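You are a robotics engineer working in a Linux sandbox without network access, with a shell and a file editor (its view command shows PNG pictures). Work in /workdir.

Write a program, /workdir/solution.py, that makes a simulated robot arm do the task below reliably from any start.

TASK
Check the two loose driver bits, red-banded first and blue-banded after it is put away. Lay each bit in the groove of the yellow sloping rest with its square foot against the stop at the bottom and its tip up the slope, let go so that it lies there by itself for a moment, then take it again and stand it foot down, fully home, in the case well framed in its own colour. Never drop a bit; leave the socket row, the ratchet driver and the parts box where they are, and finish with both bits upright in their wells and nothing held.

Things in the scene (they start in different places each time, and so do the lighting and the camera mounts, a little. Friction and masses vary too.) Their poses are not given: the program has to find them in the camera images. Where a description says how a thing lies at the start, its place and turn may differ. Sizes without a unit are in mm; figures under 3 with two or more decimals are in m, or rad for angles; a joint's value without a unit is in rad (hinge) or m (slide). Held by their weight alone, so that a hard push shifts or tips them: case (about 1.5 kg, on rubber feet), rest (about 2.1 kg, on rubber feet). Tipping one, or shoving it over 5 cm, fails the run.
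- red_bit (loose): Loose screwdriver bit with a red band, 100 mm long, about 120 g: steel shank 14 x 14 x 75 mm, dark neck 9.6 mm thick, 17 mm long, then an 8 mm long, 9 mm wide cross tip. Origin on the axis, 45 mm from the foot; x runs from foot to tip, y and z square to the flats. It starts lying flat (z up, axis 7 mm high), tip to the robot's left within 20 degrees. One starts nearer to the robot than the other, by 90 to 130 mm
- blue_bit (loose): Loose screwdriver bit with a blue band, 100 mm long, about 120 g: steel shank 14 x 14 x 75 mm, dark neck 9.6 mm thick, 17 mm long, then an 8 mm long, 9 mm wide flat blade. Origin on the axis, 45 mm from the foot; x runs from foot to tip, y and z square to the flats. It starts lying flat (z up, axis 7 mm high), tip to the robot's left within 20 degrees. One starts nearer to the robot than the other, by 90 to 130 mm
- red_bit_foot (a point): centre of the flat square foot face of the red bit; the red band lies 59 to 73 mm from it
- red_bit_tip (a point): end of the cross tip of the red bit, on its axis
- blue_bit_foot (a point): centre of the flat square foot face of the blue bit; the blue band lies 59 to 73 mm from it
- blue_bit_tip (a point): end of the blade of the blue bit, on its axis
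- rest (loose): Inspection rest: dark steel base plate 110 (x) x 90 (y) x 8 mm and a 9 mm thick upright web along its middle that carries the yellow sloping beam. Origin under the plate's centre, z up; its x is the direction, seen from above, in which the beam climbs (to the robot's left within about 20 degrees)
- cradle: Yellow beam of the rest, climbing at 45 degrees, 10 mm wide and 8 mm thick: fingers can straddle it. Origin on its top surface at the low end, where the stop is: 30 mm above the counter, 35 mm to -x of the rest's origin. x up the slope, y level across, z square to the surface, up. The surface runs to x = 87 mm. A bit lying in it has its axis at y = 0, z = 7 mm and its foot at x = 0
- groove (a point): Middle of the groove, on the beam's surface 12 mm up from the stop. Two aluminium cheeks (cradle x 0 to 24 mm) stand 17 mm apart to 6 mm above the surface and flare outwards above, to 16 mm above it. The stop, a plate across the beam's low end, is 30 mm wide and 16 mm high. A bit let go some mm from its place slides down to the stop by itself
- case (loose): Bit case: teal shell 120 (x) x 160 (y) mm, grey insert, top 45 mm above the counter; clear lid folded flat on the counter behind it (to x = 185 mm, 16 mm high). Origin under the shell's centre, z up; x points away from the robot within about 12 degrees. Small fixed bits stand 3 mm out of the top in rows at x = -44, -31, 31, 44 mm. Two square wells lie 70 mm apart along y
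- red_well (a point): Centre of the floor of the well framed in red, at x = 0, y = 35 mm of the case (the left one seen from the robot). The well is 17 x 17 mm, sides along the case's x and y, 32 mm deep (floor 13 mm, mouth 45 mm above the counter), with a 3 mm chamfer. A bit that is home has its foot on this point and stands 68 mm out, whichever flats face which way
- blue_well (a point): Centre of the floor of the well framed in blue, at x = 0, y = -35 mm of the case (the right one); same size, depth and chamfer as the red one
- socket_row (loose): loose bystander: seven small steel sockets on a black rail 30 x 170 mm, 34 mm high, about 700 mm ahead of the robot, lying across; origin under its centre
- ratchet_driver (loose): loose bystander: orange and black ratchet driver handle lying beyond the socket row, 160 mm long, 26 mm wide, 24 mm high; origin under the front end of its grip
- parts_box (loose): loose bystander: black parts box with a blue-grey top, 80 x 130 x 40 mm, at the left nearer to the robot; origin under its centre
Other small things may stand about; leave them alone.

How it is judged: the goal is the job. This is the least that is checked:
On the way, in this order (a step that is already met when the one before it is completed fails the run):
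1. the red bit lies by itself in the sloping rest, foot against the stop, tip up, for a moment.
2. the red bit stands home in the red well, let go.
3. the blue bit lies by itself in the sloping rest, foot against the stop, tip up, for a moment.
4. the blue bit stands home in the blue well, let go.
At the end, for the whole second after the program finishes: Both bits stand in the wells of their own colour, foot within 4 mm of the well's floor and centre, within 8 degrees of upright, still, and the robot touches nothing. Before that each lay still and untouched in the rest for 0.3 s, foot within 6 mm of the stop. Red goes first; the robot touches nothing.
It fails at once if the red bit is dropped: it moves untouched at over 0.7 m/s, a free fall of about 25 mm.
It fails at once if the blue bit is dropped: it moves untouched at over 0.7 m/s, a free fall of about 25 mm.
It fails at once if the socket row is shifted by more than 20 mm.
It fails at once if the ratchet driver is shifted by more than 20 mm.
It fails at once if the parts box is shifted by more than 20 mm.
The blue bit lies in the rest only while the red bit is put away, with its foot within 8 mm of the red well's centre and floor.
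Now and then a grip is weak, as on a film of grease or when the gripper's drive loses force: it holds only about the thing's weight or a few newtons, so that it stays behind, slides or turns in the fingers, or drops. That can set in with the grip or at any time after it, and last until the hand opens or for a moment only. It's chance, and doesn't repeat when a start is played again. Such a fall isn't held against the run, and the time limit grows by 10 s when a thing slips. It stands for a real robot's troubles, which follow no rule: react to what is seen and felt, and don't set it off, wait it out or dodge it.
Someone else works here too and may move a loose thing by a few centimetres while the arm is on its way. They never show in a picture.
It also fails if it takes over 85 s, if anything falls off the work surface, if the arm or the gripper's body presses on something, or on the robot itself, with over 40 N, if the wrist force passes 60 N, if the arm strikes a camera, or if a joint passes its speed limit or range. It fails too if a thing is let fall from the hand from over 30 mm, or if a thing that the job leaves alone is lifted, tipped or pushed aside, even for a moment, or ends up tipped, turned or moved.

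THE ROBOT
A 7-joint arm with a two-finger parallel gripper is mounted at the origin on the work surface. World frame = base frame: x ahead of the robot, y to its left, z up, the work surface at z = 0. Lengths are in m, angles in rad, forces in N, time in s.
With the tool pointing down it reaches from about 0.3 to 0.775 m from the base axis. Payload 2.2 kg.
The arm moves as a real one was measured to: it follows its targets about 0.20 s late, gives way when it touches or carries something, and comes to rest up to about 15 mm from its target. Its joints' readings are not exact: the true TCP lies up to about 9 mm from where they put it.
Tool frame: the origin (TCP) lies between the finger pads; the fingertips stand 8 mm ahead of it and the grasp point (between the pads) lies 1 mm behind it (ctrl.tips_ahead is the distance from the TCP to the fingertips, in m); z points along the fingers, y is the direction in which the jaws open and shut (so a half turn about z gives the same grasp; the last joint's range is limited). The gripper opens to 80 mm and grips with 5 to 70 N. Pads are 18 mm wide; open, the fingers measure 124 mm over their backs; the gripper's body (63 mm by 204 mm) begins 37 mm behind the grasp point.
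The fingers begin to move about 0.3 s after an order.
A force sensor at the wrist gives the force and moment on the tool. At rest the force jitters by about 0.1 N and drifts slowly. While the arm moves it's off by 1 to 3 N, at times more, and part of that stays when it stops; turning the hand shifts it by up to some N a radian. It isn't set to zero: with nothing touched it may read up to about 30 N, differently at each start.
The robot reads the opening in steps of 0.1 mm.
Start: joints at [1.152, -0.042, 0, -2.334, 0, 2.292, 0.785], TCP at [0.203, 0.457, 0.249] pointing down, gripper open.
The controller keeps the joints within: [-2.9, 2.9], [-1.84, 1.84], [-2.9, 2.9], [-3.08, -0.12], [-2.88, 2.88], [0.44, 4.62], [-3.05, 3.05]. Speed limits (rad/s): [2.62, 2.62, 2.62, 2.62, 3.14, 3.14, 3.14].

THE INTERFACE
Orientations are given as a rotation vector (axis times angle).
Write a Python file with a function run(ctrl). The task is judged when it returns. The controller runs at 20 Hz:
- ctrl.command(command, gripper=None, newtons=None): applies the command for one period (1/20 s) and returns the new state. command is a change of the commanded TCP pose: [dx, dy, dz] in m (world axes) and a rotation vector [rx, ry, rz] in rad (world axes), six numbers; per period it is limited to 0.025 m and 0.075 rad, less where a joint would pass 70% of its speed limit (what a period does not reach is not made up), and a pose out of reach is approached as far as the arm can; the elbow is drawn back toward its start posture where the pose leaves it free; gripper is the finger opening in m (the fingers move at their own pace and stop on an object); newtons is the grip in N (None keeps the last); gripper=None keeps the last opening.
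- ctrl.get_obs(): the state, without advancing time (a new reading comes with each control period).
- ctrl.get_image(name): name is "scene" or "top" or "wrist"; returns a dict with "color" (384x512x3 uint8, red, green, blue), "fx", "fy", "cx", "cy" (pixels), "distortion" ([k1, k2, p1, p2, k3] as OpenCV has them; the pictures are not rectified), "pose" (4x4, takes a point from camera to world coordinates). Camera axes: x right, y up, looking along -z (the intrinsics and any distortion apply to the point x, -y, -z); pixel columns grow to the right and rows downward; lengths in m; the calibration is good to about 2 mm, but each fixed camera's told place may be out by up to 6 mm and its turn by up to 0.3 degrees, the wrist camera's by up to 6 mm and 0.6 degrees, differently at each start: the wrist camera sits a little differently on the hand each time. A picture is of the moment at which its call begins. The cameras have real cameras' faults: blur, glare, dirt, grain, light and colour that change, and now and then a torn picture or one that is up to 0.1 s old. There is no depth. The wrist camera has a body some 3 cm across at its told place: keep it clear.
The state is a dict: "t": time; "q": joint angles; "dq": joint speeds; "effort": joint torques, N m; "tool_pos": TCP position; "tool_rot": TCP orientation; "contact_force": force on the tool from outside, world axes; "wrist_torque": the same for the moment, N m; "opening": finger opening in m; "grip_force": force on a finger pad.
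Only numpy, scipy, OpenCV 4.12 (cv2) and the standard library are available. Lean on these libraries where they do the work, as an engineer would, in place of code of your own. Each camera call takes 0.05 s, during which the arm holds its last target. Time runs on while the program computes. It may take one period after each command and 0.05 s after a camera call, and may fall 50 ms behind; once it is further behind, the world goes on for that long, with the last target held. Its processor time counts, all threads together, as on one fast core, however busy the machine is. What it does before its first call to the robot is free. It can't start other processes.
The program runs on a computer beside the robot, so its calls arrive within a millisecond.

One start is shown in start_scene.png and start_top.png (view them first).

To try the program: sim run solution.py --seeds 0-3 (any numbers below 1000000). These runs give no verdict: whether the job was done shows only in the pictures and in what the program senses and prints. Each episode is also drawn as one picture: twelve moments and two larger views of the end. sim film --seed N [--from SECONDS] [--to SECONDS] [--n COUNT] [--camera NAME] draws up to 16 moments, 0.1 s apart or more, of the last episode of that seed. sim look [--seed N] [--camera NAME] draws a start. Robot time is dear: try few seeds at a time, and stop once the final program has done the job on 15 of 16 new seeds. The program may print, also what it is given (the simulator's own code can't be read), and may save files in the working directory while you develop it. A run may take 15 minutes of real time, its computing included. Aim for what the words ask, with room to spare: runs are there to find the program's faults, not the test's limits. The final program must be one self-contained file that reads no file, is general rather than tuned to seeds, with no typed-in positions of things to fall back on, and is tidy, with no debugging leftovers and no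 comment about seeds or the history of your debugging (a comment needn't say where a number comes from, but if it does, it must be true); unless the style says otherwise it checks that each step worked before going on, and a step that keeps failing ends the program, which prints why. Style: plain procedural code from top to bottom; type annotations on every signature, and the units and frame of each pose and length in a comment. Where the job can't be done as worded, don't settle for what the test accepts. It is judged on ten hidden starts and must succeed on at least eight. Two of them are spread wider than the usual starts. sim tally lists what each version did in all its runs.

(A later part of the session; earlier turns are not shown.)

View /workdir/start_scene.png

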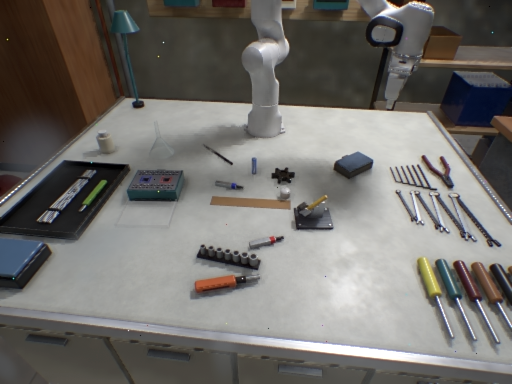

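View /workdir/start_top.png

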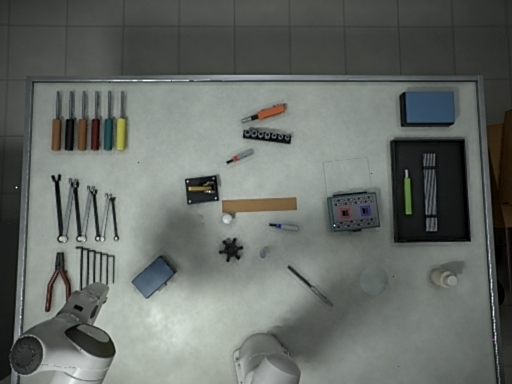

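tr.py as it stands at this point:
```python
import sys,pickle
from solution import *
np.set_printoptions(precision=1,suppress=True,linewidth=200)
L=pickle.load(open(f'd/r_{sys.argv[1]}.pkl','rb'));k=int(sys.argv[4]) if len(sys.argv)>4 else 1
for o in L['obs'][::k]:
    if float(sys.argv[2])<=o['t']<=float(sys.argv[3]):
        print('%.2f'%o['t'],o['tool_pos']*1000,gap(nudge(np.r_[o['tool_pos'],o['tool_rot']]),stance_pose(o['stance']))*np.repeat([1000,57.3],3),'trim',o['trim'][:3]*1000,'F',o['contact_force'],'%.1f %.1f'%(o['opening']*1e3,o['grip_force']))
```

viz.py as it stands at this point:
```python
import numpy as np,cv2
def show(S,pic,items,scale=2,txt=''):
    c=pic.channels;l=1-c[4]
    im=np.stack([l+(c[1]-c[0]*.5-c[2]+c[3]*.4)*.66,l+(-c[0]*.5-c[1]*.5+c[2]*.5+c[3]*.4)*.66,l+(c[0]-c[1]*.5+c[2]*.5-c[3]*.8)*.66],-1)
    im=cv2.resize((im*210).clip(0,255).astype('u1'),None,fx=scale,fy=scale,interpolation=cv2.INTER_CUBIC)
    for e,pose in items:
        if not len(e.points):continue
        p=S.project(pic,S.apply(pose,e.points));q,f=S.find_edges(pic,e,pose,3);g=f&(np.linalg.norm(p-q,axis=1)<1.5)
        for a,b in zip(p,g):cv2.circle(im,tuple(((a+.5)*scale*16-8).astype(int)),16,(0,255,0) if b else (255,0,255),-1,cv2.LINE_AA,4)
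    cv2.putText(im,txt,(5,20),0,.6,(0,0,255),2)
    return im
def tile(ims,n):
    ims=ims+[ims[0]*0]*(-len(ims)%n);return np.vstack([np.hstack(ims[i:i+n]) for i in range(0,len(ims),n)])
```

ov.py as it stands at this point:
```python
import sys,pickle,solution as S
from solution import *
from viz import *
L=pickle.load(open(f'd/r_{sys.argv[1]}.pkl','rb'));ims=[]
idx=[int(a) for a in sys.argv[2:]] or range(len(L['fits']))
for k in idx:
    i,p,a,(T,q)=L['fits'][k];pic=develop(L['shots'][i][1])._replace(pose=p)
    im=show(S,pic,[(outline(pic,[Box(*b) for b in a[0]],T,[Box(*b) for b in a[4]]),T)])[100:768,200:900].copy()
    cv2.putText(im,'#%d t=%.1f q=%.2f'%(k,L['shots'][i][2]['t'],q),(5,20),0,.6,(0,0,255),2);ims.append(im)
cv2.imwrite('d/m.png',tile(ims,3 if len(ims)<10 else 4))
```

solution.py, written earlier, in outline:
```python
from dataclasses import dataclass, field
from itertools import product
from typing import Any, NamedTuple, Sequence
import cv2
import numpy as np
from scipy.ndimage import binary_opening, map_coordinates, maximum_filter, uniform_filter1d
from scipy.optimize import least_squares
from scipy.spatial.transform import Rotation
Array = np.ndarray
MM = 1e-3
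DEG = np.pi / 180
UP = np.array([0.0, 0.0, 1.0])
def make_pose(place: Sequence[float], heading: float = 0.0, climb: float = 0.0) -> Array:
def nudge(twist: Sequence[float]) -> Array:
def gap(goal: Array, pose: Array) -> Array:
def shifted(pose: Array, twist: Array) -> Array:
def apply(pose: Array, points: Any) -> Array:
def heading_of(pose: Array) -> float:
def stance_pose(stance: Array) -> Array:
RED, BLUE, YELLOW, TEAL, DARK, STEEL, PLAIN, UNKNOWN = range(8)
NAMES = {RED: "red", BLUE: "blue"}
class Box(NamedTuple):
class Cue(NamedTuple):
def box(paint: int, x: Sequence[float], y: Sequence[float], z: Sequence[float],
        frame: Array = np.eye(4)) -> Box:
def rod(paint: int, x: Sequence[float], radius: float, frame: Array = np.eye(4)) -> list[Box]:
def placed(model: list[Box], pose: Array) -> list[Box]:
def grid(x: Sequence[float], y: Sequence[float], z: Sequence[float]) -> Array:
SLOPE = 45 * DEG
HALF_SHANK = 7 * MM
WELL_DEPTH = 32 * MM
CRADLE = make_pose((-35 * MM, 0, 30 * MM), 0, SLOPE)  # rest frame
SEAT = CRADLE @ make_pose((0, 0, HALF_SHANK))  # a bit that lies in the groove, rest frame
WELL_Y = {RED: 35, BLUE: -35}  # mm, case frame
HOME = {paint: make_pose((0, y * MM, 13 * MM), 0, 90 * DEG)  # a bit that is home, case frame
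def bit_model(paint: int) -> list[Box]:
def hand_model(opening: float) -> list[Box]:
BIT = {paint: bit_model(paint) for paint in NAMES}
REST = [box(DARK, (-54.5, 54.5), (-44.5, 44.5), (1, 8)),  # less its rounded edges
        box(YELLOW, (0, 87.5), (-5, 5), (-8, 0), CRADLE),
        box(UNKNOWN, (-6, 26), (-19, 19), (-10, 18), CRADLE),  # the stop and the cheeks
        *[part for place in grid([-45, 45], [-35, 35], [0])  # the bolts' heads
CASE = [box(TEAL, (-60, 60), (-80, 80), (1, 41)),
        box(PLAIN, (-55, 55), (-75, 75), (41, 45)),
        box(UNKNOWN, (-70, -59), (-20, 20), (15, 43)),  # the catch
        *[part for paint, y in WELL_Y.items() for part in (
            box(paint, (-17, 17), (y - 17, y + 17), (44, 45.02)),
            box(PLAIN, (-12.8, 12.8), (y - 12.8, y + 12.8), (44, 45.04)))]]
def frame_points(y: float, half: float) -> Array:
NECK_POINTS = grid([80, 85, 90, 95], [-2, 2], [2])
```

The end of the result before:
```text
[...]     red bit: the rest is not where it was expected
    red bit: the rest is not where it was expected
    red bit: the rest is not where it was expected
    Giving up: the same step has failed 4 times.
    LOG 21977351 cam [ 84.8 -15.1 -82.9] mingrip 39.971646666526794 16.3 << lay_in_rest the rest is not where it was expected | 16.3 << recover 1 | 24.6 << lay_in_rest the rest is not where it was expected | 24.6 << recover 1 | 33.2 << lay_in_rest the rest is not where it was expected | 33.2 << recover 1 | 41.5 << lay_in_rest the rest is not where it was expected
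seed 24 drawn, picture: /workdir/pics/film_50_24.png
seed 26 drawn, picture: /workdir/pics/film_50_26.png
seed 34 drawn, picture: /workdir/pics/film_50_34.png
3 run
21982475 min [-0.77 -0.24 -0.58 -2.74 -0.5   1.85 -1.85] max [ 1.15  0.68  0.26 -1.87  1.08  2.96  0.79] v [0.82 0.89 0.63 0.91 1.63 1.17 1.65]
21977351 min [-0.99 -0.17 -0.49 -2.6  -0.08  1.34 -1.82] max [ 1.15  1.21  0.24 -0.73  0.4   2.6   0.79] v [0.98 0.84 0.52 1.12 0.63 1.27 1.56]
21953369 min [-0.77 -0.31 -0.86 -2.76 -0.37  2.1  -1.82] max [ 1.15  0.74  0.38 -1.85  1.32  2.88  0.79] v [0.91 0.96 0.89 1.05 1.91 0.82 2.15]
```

```bash
cd /workdir && grep -v search d/r_21982475.txt | cut -c1-150 | head -90; head -60 d/r_21977351.txt | cut -c1-130; python3 tr.py 21982475 28.3 29.3; python3 - <<'E'
import pickle,cv2
from viz import tile
L=pickle.load(open('d/r_21977351.pkl','rb'));ims=[s[1]['color'][...,::-1] for s in L['shots']]
cv2.imwrite('d/m.png',tile([ims[i] for i in (1,3,4,7,9,12,15,18)],4))
E
```

View /workdir/d/m.png

```text
  0.0   calib True [ 84.  -13.6 -83.5]
  0.0 >> pick_up 0
  3.0   move True err [-0.1 -0.   1.2 -0.   0.   0.2] dF [-0.  -0.5  0. ] max 3.9 open 34.0 grip 0
  3.0    fit#0 10 q=0.85 [441.5   6.    9.3] d [-0.4  0.8  2.3 -0.2 -0.3 -0.4]
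  3.0   grasp along 45 tilt 0 turn -32 well turn 90
  5.0   move True err [ 0.2  1.4 -0.4  0.1  0.1 -0.2] dF [ 0.1  1.  -0.5] max 2.6 open 45.2 grip 0
  5.5   feel True went 3.4 of 10.0 aside [ 0.1 -1.8  0. ] dF [-5.3 -1.4  9.8] max 11.3 z 11.9
  6.3   jaws 13.6 grip 40
  6.3 << pick_up True
  6.3 >> lay_in_rest 0
  9.3   move True err [ 2.7  3.4  1.9  0.3 -0.4  0.1] dF [ 0.   1.7 -0.3] max 4.4 open 13.6 grip 40
  9.3    fit#1 10 q=0.38 [ 481.9 -189.2  113.3] d [ 0.3  0.3  0.  -0.2 -0.1 -0. ]
  9.3    fit#2 10 q=0.60 [ 481.8 -190.2  114.5] d [ 0.1  0.4  0.2  1.4  0.1 -0.1]
  9.4    fit#3 10 q=0.38 [ 479.7 -192.4  113.1] d [ 0.5  0.2  0.1 -0.1 -0.2  0.1]
  9.4    fit#4 10 q=0.59 [ 479.5 -193.4  114.3] d [ 0.2  0.3  0.3  1.5  0.1 -0. ]
  9.4    fit#5 10 q=0.59 [ 479.5 -193.4  114.2] d [ 0.2  0.3  0.3  1.3  0.1 -0. ]
  9.4    fit#6 10 q=0.52 [ 480.3 -194.9  114.7] d [ 0.9 -0.3  0.9  2.   0.1 -0.3]
  9.4    fit#7 10 q=0.54 [ 480.3 -194.6  113.7] d [ 0.9 -0.1 -0.  -1.7 -0.2 -0.2]
  9.4   grip True [-46.1   0.    2.6   0.1] -> [-42.6   0.2  -1.2  -3. ]
  9.7    fit#8 19 q=0.91 [ 508.4 -156.3   38.8] d [ 0.4  1.1 -1.2 -0.9  0.4  0.3]
 11.3   move True err [ 1.2  1.   0.8  0.1 -0.2  0. ] dF [-0.6  0.9 -0.6] max 1.9 open 13.6 grip 40
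 11.9   feel True went 10.5 of 24.0 aside [-0.8 -0.   0. ] dF [-0.7 -3.   4.5] max 5.5 z 76.6
 12.3   move True err [-0.4 -0.5  0.7 -0.1 -0.  -0.1] dF [ 1.   2.  -4.7] max 5.2 open 13.6 grip 40
 12.9   feel True went 9.6 of 18.0 aside [-0.   0.1 -0.1] dF [-0.9  2.7  5.5] max 6.2 z 70.4
 13.6   jaws 33.9 grip 0
 13.6 >> bit_is_at 0
 13.6    fit#9 10 q=0.64 [ 508.3 -147.2   85.6] d [ 0.5  4.1 -0.7  0.5 -0.2  0.2]
 13.6 << bit_is_at True
 13.6 << lay_in_rest True
 13.6 >> take_from_rest 0
 15.7   move True err [-1.9 -2.6  0.8  0.3  0.2 -0.7] dF [ 0.  -1.  -0.2] max 2.1 open 34.0 grip 0
 15.7    fit#10 29 q=0.94 [ 514.9 -148.5   64.7] d [-1.4  0.6  1.2 -0.5 -1.6  0.7]
 17.1   move True err [-0.2  0.4 -1.3  0.   0.2 -0. ] dF [0.1 0.3 0.1] max 1.9 open 34.0 grip 0
 17.7   jaws 13.6 grip 40
 17.7 << take_from_rest True
 17.7 >> stand_in_well 0
 19.8   move True err [ 1.7 -4.  -0.3 -0.4 -0.1  0.2] dF [ 0.3  0.8 -0.2] max 4.2 open 13.6 grip 40
 19.8    fit#11 10 q=0.51 [359.9 184.7 146.6] d [-0.  -0.  -0.1 -0.4 -0.1 -0. ]
 19.8    fit#12 10 q=0.86 [360.  184.5 146.9] d [ 0.  -0.2  0.3  0.3  0.1 -0. ]
 19.8   grip True [-33.1   0.   58.3  59.4] -> [-37.8   0.   56.3  55.4]
 19.9    fit#13 7 q=0.95 [449.1 205.5  49.8] d [ 0.1  0.2 -0.1 -0.2 -0.2 -0.2]
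 21.8   move True err [ 1.1 -1.2  0.3 -0.  -0.1  0.1] dF [-0.2  0.5 -0.2] max 1.8 open 13.6 grip 40
 21.8    fit#14 10 q=0.88 [450.2 204.3 126.9] d [-0.1  0.1  0.   0.   0.  -0. ]
 21.8    fit#15 10 q=0.73 [450.3 204.4 126.7] d [-0.   0.2 -0.2  0.9  0.1  0. ]
 21.8   grip True [-37.8   0.   56.3  55.4] -> [-37.7  -0.1  56.4  55.4]
 21.9    fit#16 7 q=0.99 [448.8 206.   47.5] d [ 0.3 -0.4  1.5 -0.8 -0.5  0.1]
 23.6   feel True went 45.4 of 49.0 aside [-1.1  1.3  0. ] dF [-3.  -0.9 13.3] max 13.7 z 81.5
 24.3   jaws 33.9 grip 0
 24.3 >> is_home 0
 25.7   move True err [-0.5  0.6 -0.4  0.1  0.1 -0.2] dF [-0.6  0.1  0.4] max 2.7 open 34.0 grip 0
 25.7 >> bit_is_at 0
 25.7    fit#17 10 q=0.91 [450.4 205.8  81.4] d [ 1.9 -0.6 -0.2 -1.5  1.   0.2]
 25.7 << bit_is_at True
 25.7 << is_home True
 25.7 << stand_in_well True
 25.7 >> pick_up 1
 27.6   move True err [ 1.   0.9  2.6  0.1 -0.2  0. ] dF [ 0.7 -0.3 -0.6] max 4.1 open 34.0 grip 0
 27.6    fit#18 9 q=0.74 [598.1 -41.5   3.4] d [ 1.8 -2.9 -7.2  0.2 -0.6  0.4]
 27.6    fit#19 9 q=0.74 [598.1 -41.6   3.3] d [ 2.  -3.8 -7.3  0.2 -0.6 -0.3]
 27.6    fit#20 9 q=0.73 [597.9 -41.4   3.8] d [ 1.8 -2.7 -6.8  0.2 -0.5 -0. ]
 27.6   grasp along 45 tilt 0 turn 0 well turn 90
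 29.3   move False err [ 0.1  0.7  3.2  0.5  0.1 -0.1] dF [-0.2 -0.1  0.4] max 17.3 open 34.0 grip 0
 29.3 << pick_up the hand met something above the bit
 29.3 >> recover 1 0
 29.8   jaws 34.0 grip 0
 31.1   move True err [ 0.1  0.2  2.3  0.1 -0.2 -0. ] dF [ 0.2 -0.4 -0.5] max 2.2 open 34.0 grip 0
 31.1 >> find_bit 1
 32.9   move True err [ 0.   0.2 -0.9 -0.3  0.   0.1] dF [-0.4 -0.2 -0.2] max 3.7 open 34.0 grip 0
 32.9    fit#21 9 q=0.91 [597.3 -44.8  23.2] d [-0.3 -1.5 -2.6 -6.7 -1.8 -2.7]
 32.9 << find_bit True
 32.9 << recover 0
 32.9 >> pick_up 1
 34.5   move True err [ 1.8 -0.   2.3  0.3 -0.3 -0.1] dF [0.5 0.3 0.4] max 3.3 open 34.0 grip 0
 34.5    fit#22 9 q=0.85 [595.7 -38.6  11.5] d [-0.5  0.1  0.8  0.2  0.2 -0.2]
 34.5   grasp along 45 tilt 0 turn -24 well turn 90
 36.1   move True err [-0.3 -0.5  1.5 -0.2  0.1  0.3] dF [-0.4  0.1 -0.6] max 1.6 open 42.0 grip 0
 36.7   feel True went 6.5 of 10.0 aside [0.1 0.3 0. ] dF [-5.1  0.8 11.7] max 12.8 z 13.0
 37.4   jaws 13.6 grip 40
 37.4 << pick_up True
 37.4 >> lay_in_rest 1
 39.9   move True err [ 1.4 -1.2  1.6 -0.2 -0.2 -0.3] dF [-0.4  0.4 -1.3] max 4.8 open 13.6 grip 40
 39.9    fit#23 9 q=0.32 [ 485.7 -189.9  116.6] d [-0.1 -0.1 -0.3 -0.1 -0.1  0.1]
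 39.9    fit#24 9 q=0.59 [ 485.7 -188.4  115.4] d [-0.1  0.6 -0.2  3.2  0.3 -0. ]
 40.0    fit#25 9 q=0.31 [ 486.5 -188.5  116.5] d [ 0.2 -0.2 -0.2  0.  -0.1  0.1]
 40.0    fit#26 9 q=0.59 [ 486.3 -187.4  115. ] d [-0.1  1.1 -1.5  2.9  0.3 -0.1]
 40.0    fit#27 9 q=0.59 [ 486.3 -187.4  115. ] d [-0.1  1.1 -1.5  2.6  0.3 -0.1]
 40.0    fit#28 9 q=0.55 [ 486.8 -190.4  116.8] d [ 0.4 -0.7 -0.7  0.3  0.1 -0.2]
 40.0    fit#29 9 q=0.42 [ 487.6 -191.   118.1] d [ 1.   0.   0.8  1.4 -0.  -0.3]
 40.0   grip True [-45.5   0.    3.2  -0.1] -> [-44.5  -0.1   3.6  -1.8]
 40.4    fit#30 19 q=0.97 [ 508.6 -156.4   39.2] d [-0.  -0.  -0.4 -0.9  0.3 -0.8]
  0.0   calib True [ 84.8 -15.1 -82.9]
  0.0    search [ 524.  -341.3    0. ] 96 0.67
  0.0    search [536.1 221.6   0. ] -8 0.52
  0.0    search [ 616.3 -151.5    7. ] 107 0.72
  0.0    search [453.8 -24.2   7. ] 113 0.67
  0.0 >> pick_up 0
  3.8   move True err [-0.9  3.1 -2.8  0.8  0.2 -0. ] dF [ 0.2  1.  -0.3] max 4.7 open 34.0 grip 0
  3.8    search [ 631.5 -158.5    7. ] 107 0.73
  3.8    fit#0 10 q=0.86 [ 617.6 -115.5   11.4] d [-0.1 -0.3 -0.3 -0.6 -0.6  0. ]
  3.8   grasp along 45 tilt 0 turn 0 well turn 90
  5.2   move True err [-0.   0.3  0.7 -0.2  0.2  0. ] dF [ 0.  -0.5  0.1] max 2.3 open 34.0 grip 0
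  5.8   feel True went 5.7 of 10.0 aside [-0.5 -0.8  0. ] dF [-8.6  0.6 11. ] max 14.0 z 12.9
  6.4   jaws 13.6 grip 40
  6.4 << pick_up True
  6.4 >> lay_in_rest 0
  9.1   move True err [ 2.9  2.6  1.3  0.1 -0.3  0.3] dF [-0.4  0.1 -1.1] max 5.1 open 13.6 grip 40
  9.1    fit#1 10 q=0.47 [ 498.5 -379.1  112.6] d [ 0.2  0.6  0.5  0.   0.3 -0.2]
  9.1    fit#2 10 q=0.83 [ 498.2 -379.6  112.4] d [-0.1  0.1  0.2 -0.2  0.1 -0.1]
  9.1   grip True [-45.3   0.    2.5  -0.1] -> [-41.   -0.2   3.9   1.9]
  9.3    search [ 529.5 -353.7    0. ] 100 0.46
  9.3    fit#3 19 q=0.48 [ 529.1 -356.    37.5] d [ 1.1  1.9 -6.2 -0.2  0.2 -0.2]
  9.3    fit#4 19 q=0.48 [ 529.1 -356.    37.5] d [-1.1  0.6 -2.5 -0.2  0.2 -1.2]
  9.3    fit#5 19 q=0.48 [ 529.1 -356.    37.5] d [ 0.1  1.1 -2.5 -0.2  0.2 -0. ]
  9.6    search [ 529.3 -354.     0. ] 99 0.46
  9.6    fit#6 19 q=0.46 [ 529.2 -356.    37.2] d [-0.7  0.1 -2.8 -0.2  0.2 -1.6]
  9.6    fit#7 19 q=0.45 [ 529.2 -356.    37.3] d [ 0.5  1.7 -6.4 -0.2  0.2 -1.2]
  9.6    fit#8 19 q=0.46 [ 529.2 -356.    37.2] d [-0.6 -0.1 -2.8 -0.2  0.2 -1.4]
  9.8    search [ 529.4 -352.8    0. ] 99 0.47
  9.8    fit#9 19 q=0.44 [ 529.3 -355.8   36.7] d [-0.5  0.1 -3.3 -0.2  0.1 -1.6]
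  9.8    fit#10 19 q=0.45 [ 529.3 -355.8   36.8] d [-0.2  1.5 -5.6 -0.2  0.1 -1.6]
  9.8    fit#11 19 q=0.45 [ 529.3 -355.8   36.7] d [-1.4 -0.2 -3.3 -0.2  0.1 -2.9]
 10.8   move True err [ 1.6  1.7  0.8  0.2 -0.2  0.2] dF [-0.   0.1 -0.4] max 1.4 open 13.6 grip 40
 10.8    fit#12 10 q=0.81 [ 497.7 -386.5  111.4] d [-0.  -0.  -0.  -0.1  0.1 -0. ]
 10.8    fit#13 10 q=0.82 [ 497.6 -386.8  112. ] d [-0.2  0.7 -0.5  1.3  0.3 -0.1]
 10.8   grip True [-41.   -0.2   3.9   1.9] -> [-41.   -0.3   3.9   1.8]
 10.9    search [ 528.7 -355.1    0. ] 98 0.46
 10.9    fit#14 19 q=0.49 [ 529.5 -356.    37.4] d [-0.5  1.3 -2.6 -0.3  0.2 -0.2]
 10.9    fit#15 19 q=0.49 [ 529.5 -356.    37.4] d [ 0.1  0.8 -2.6 -0.3  0.2 -0.2]
 10.9    fit#16 19 q=0.49 [ 529.5 -356.    37.4] d [ 0.1  1.2 -2.6 -0.3  0.2 -0. ]
 11.2    search [ 528.2 -355.7    0. ] 97 0.46
 11.2    fit#17 19 q=0.45 [ 529.6 -356.    37.1] d [-0.4  1.4 -2.9 -0.2  0.2 -0.1]
 11.2    fit#18 19 q=0.45 [ 529.6 -355.9   37. ] d [-1.9 -0.3  0.7 -0.2  0.2 -1.1]
 11.2    fit#19 19 q=0.45 [ 529.6 -356.    37.2] d [ 0.2  1.3 -2.8 -0.2  0.2  0.1]
 11.5    search [ 528.8 -355.1    0. ] 98 0.46
 11.5    fit#20 19 q=0.46 [ 529.7 -355.9   37. ] d [-0.4  1.4 -3.  -0.2  0.2 -0.1]
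 11.5    fit#21 19 q=0.47 [ 530.  -356.1   37.5] d [-0.7  0.7 -1.1 -0.2  0.7 -0.4]
 11.5    fit#22 19 q=0.46 [ 529.7 -355.9   37. ] d [ 0.3  1.3 -3.  -0.2  0.2  0.1]
 13.3   move True err [ 0.3 -1.6 -0.3 -0.3 -0.2 -0.1] dF [0.1 0.1 0.1] max 2.3 open 13.6 grip 40
 13.3    fit#23 10 q=0.88 [ 546.3 -404.8  116.5] d [-0.1  0.1 -0.2  0.   0.3 -0.2]
 13.3    fit#24 10 q=0.87 [ 546.4 -405.2  115.7] d [-0.1 -0.4 -1.1 -1.6  0.1 -0.1]
 13.3   grip True [-41.   -0.3   3.9   1.8] -> [-41.1  -0.6   4.1   1.9]
 13.4    search [ 532.2 -353.1    0. ] 97 0.49
 13.4    fit#25 19 q=0.59 [ 531.3 -355.8   39.4] d [-0.5 -0.1 -2.1 -0.3  1.3 -0.2]
 13.4    fit#26 19 q=0.60 [ 531.3 -355.8   39.4] d [-0.1  1.4 -4.4 -0.3  1.3  0.7]
 13.4    fit#27 19 q=0.59 [ 531.3 -355.8   39.3] d [-0.2  0.6 -2.1 -0.3  1.3 -0. ]
 13.7    search [ 531.9 -353.7    0. ] 97 0.48
 13.7    fit#28 19 q=0.61 [ 531.3 -355.5   39.8] d [-0.2  1.7 -1.6 -0.8  1.3  1.4]
 13.7    fit#29 19 q=0.60 [ 531.3 -355.5   39.9] d [-0.4  0.3 -0.1 -0.9  1.2  0.4]
 13.7    fit#30 19 q=0.61 [ 531.3 -355.5   39.8] d [-0.3 -0.1 -1.6 -0.8  1.2  0. ]
 14.0    search [ 531.9 -353.7    0. ] 97 0.48
28.32 [593.1 -38.7  62.9] [-5.   2.9 28.9  0.1  0.   1.7] trim [-0.9  0.2  3.1] F [-14.5   5.7  12.7] 34.0 0.0
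28.37 [593.8 -39.   56.9] [-4.3  2.6 27.7  0.1  0.   1.1] trim [-0.8  0.1  2.9] F [-14.2   6.2  12. ] 34.0 0.0
28.42 [594.4 -39.4  50.2] [-3.7  2.1 24.9  0.   0.1  0.7] trim [-0.8  0.1  2.7] F [-14.4   5.9  11.7] 34.0 0.0
28.47 [594.8 -39.8  43.2] [-3.3  1.7 21.   0.   0.1  0.3] trim [-0.7  0.   2.5] F [-13.8   6.8  11.5] 34.0 0.0
28.52 [595.1 -40.1  36.3] [-3.   1.4 16.6  0.1  0.2  0.2] trim [-0.7 -0.   2.4] F [-15.6   6.3  12.7] 34.0 0.0
28.57 [595.3 -40.4  30.1] [-2.8  1.2 12.9  0.1  0.2  0.1] trim [-0.6 -0.   2.4] F [-14.7   8.1  11.9] 34.0 0.0
28.62 [595.6 -40.5  24.8] [-2.5  1.   9.7  0.2  0.2  0. ] trim [-0.5 -0.1  2.4] F [-14.5   7.   12.5] 34.0 0.0
28.67 [595.9 -40.7  20.6] [-2.2  0.8  7.2  0.3  0.2 -0. ] trim [-0.5 -0.1  2.5] F [-14.5   6.7  11.9] 34.0 0.0
28.72 [596.3 -41.2  17.4] [-1.8  0.4  5.5  0.3  0.2 -0.1] trim [-0.4 -0.1  2.6] F [-15.4   6.6  11.7] 34.0 0.0
28.77 [596.7 -41.4  15.2] [-1.4  0.1  4.3  0.3  0.2 -0.1] trim [-0.3 -0.2  2.8] F [-14.8   7.2  12. ] 34.0 0.0
28.82 [597.2 -41.5  13.7] [-0.9  0.1  3.6  0.3  0.2 -0.1] trim [-0.3 -0.2  2.9] F [-14.5   6.7  12. ] 34.0 0.0
28.87 [597.6 -41.5  12.9] [-0.5  0.   3.   0.2  0.2 -0. ] trim [-0.2 -0.2  3.1] F [-23.    6.6  27.1] 34.0 8.7
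28.92 [598.1 -41.6  13.2] [ 0.5 -0.   0.3 -0.1  0.1  0. ] trim [-0.2 -0.2  3.1] F [-14.9   6.6  12.3] 34.0 0.0
28.97 [598.3 -41.6  13.2] [ 0.7 -0.1  0.3 -0.1  0.   0. ] trim [-0.2 -0.2  3.1] F [-15.2   6.7  11.8] 34.0 0.0
29.02 [598.3 -41.5  13.2] [ 0.7  0.1  0.3 -0.1  0.   0. ] trim [-0.2 -0.2  3.1] F [-15.1   6.6  12.3] 34.0 0.0
29.07 [598.3 -41.1  13.1] [0.7 0.4 0.3 0.  0.  0. ] trim [-0.2 -0.2  3.1] F [-15.4   6.7  11.9] 34.0 0.0
29.12 [598.3 -40.8  13.1] [0.7 0.8 0.2 0.1 0.  0. ] trim [-0.2 -0.2  3.1] F [-15.4   6.7  12.4] 34.0 0.0
29.17 [598.2 -40.6  13. ] [ 0.7  0.9  0.2  0.2  0.  -0. ] trim [-0.2 -0.2  3.1] F [-15.3   7.   12.5] 34.0 0.1
29.22 [598.2 -40.7  13. ] [ 0.6  0.8  0.1  0.2  0.  -0. ] trim [-0.2 -0.2  3.1] F [-15.1   7.1  12.3] 34.0 0.2
29.27 [598.2 -40.8  13. ] [ 0.6  0.7  0.1  0.2  0.  -0. ] trim [-0.2 -0.2  3.1] F [-14.8   6.8  12.4] 34.0 0.1
```

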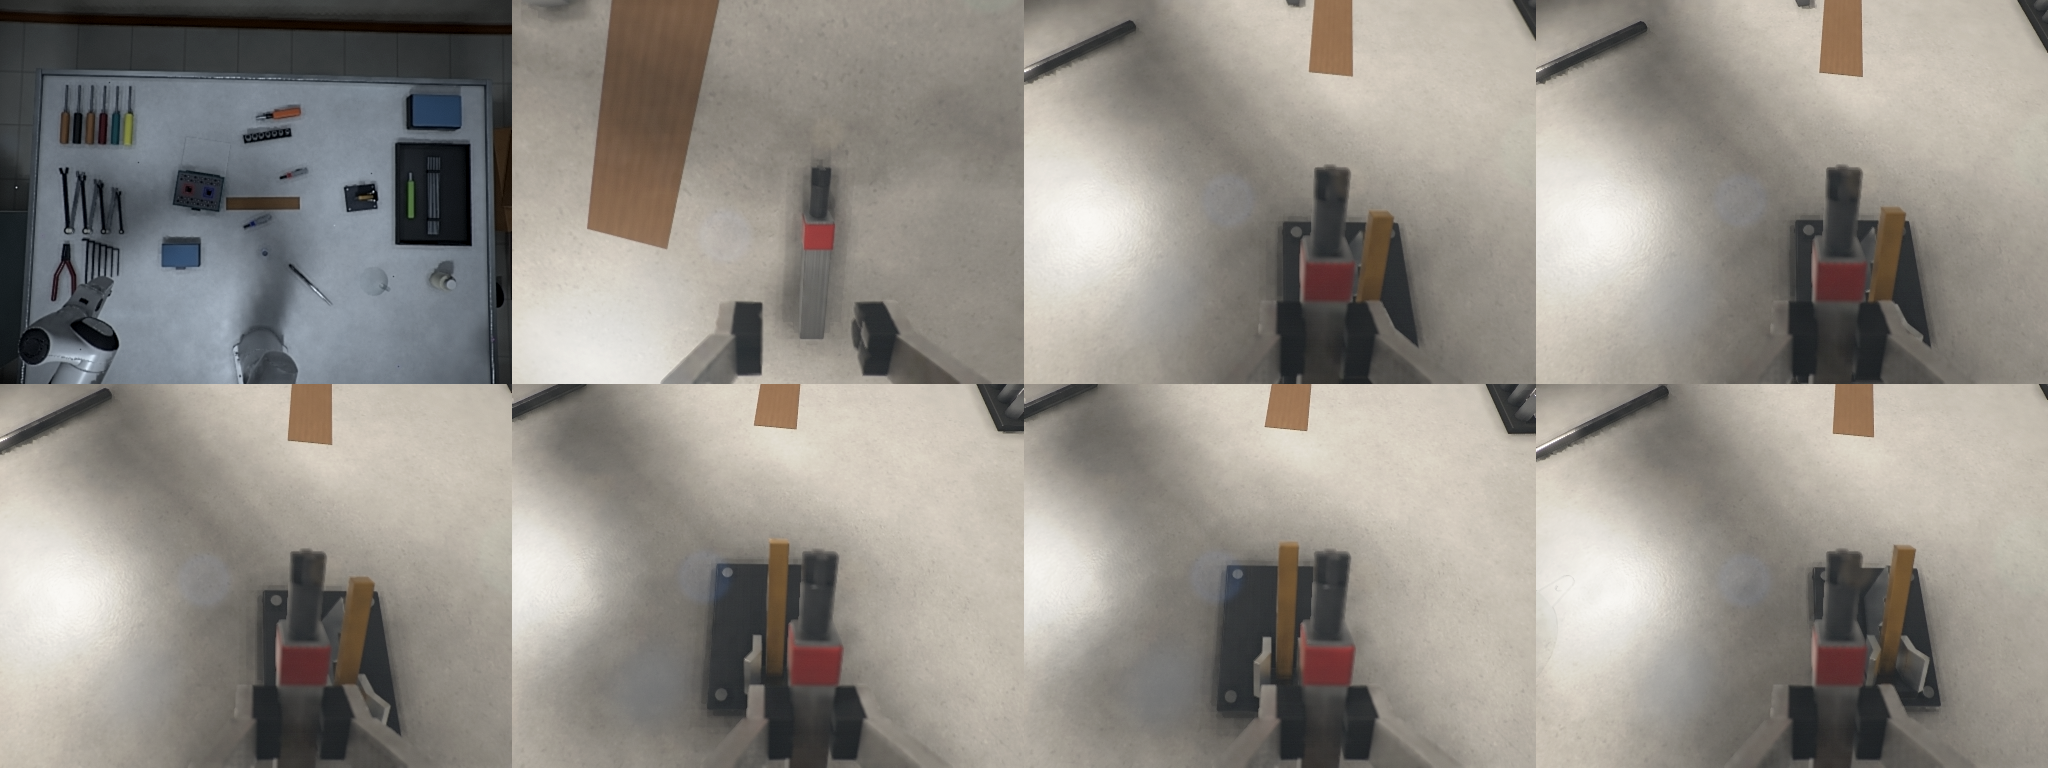

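```bash
cd /workdir && python3 ov.py 21977351 3 25 2; cp d/m.png d/t.png; python3 ov.py 21982475 4 18 24; python3 - <<'E'
import cv2,numpy as np,pickle,glob
cv2.imwrite('d/m.png',np.vstack([cv2.imread('d/t.png'),cv2.imread('d/m.png')]))
from solution import *
np.set_printoptions(precision=2,suppress=True,linewidth=200)
for f in sorted(glob.glob('d/r_*.pkl')):
    if int(f[4:-4])<19300000: continue
    L=pickle.load(open(f,'rb'));F=[x for x in L['fits'] if len(x[2][0])==19]
    if not F: continue
    i,p,a,(T,q)=max(F,key=lambda x:x[3][1]);sh=L['shots'][i][1];pic=develop(sh)._replace(pose=p)
    c=cv2.undistort(sh['color'],pic.matrix,np.asarray(sh['distortion'])).astype(float);s=c[::6,::6].reshape(-1,3);l=s.sum(1);w=np.median(s[l>=np.percentile(l,60)],0)
    px=project(pic,apply(T@CRADLE,grid([60,70,80],[-2],[0]))).astype(int);print(f,q,np.median(c[px[:,1],px[:,0]],0)/w,np.median(pic.channels[:,px[:,1],px[:,0]],1),w)
E
```

View /workdir/d/m.png

```text
d/r_19331790.pkl 0.9166156982670743 [0.47 0.37 0.21] [0.   0.   0.1  0.   0.65] [167. 161. 150.]
d/r_19331939.pkl 0.9355158730158731 [0.71 0.54 0.23] [0.   0.   0.23 0.   0.51] [155. 149. 144.]
d/r_19341541.pkl 1.0 [0.32 0.26 0.16] [0.   0.   0.08 0.   0.75] [117. 110. 105.]
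d/r_19365393.pkl 1.0 [0.57 0.47 0.2 ] [0.   0.   0.23 0.   0.59] [198. 191. 183.]
d/r_19783451.pkl 1.0 [0.61 0.5  0.29] [0.   0.   0.14 0.   0.53] [167. 158. 150.]
d/r_19794889.pkl 1.0 [0.73 0.6  0.29] [0.   0.   0.25 0.   0.46] [149. 160. 161.]
d/r_19800062.pkl 0.9193548387096773 [0.63 0.5  0.24] [0.   0.   0.19 0.   0.54] [182. 180. 179.]
d/r_19821513.pkl 1.0 [0.95 0.78 0.35] [0.   0.   0.37 0.   0.31] [173. 167. 159.]
d/r_20815835.pkl 1.0 [0.79 0.63 0.24] [0.   0.   0.3  0.   0.45] [172. 171. 160.]
d/r_20829157.pkl 0.9901960784313725 [0.75 0.62 0.38] [0.   0.   0.18 0.   0.42] [123. 125. 120.]
d/r_20833069.pkl 1.0 [0.67 0.58 0.22] [0.   0.   0.32 0.   0.51] [185. 178. 169.]
d/r_20852675.pkl 1.0 [0.62 0.49 0.19] [0.   0.   0.24 0.   0.57] [163. 159. 154.]
d/r_21036645.pkl 0.9852941176470589 [0.83 0.69 0.41] [0.   0.   0.2  0.   0.35] [123. 124. 119.]
d/r_21155417.pkl 1.0 [0.82 0.68 0.42] [0.   0.   0.2  0.   0.36] [125. 127. 121.]
d/r_21396649.pkl 0.9625906008884734 [0.71 0.56 0.28] [0.   0.   0.22 0.   0.48] [248. 239. 234.]
d/r_21413958.pkl 0.9956521739130434 [0.95 0.79 0.32] [0.   0.   0.38 0.   0.31] [165. 143. 130.]
d/r_21953369.pkl 0.9543574186431328 [0.73 0.58 0.28] [0.   0.   0.22 0.   0.47] [249. 240. 236.]
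d/r_21977351.pkl 0.6882022471910112 [0.56 0.45 0.29] [0.   0.   0.1  0.   0.57] [202. 195. 184.]
d/r_21982475.pkl 0.96875 [1.04 0.88 0.49] [0.   0.   0.31 0.   0.19] [186.  188.5 160. ]
```

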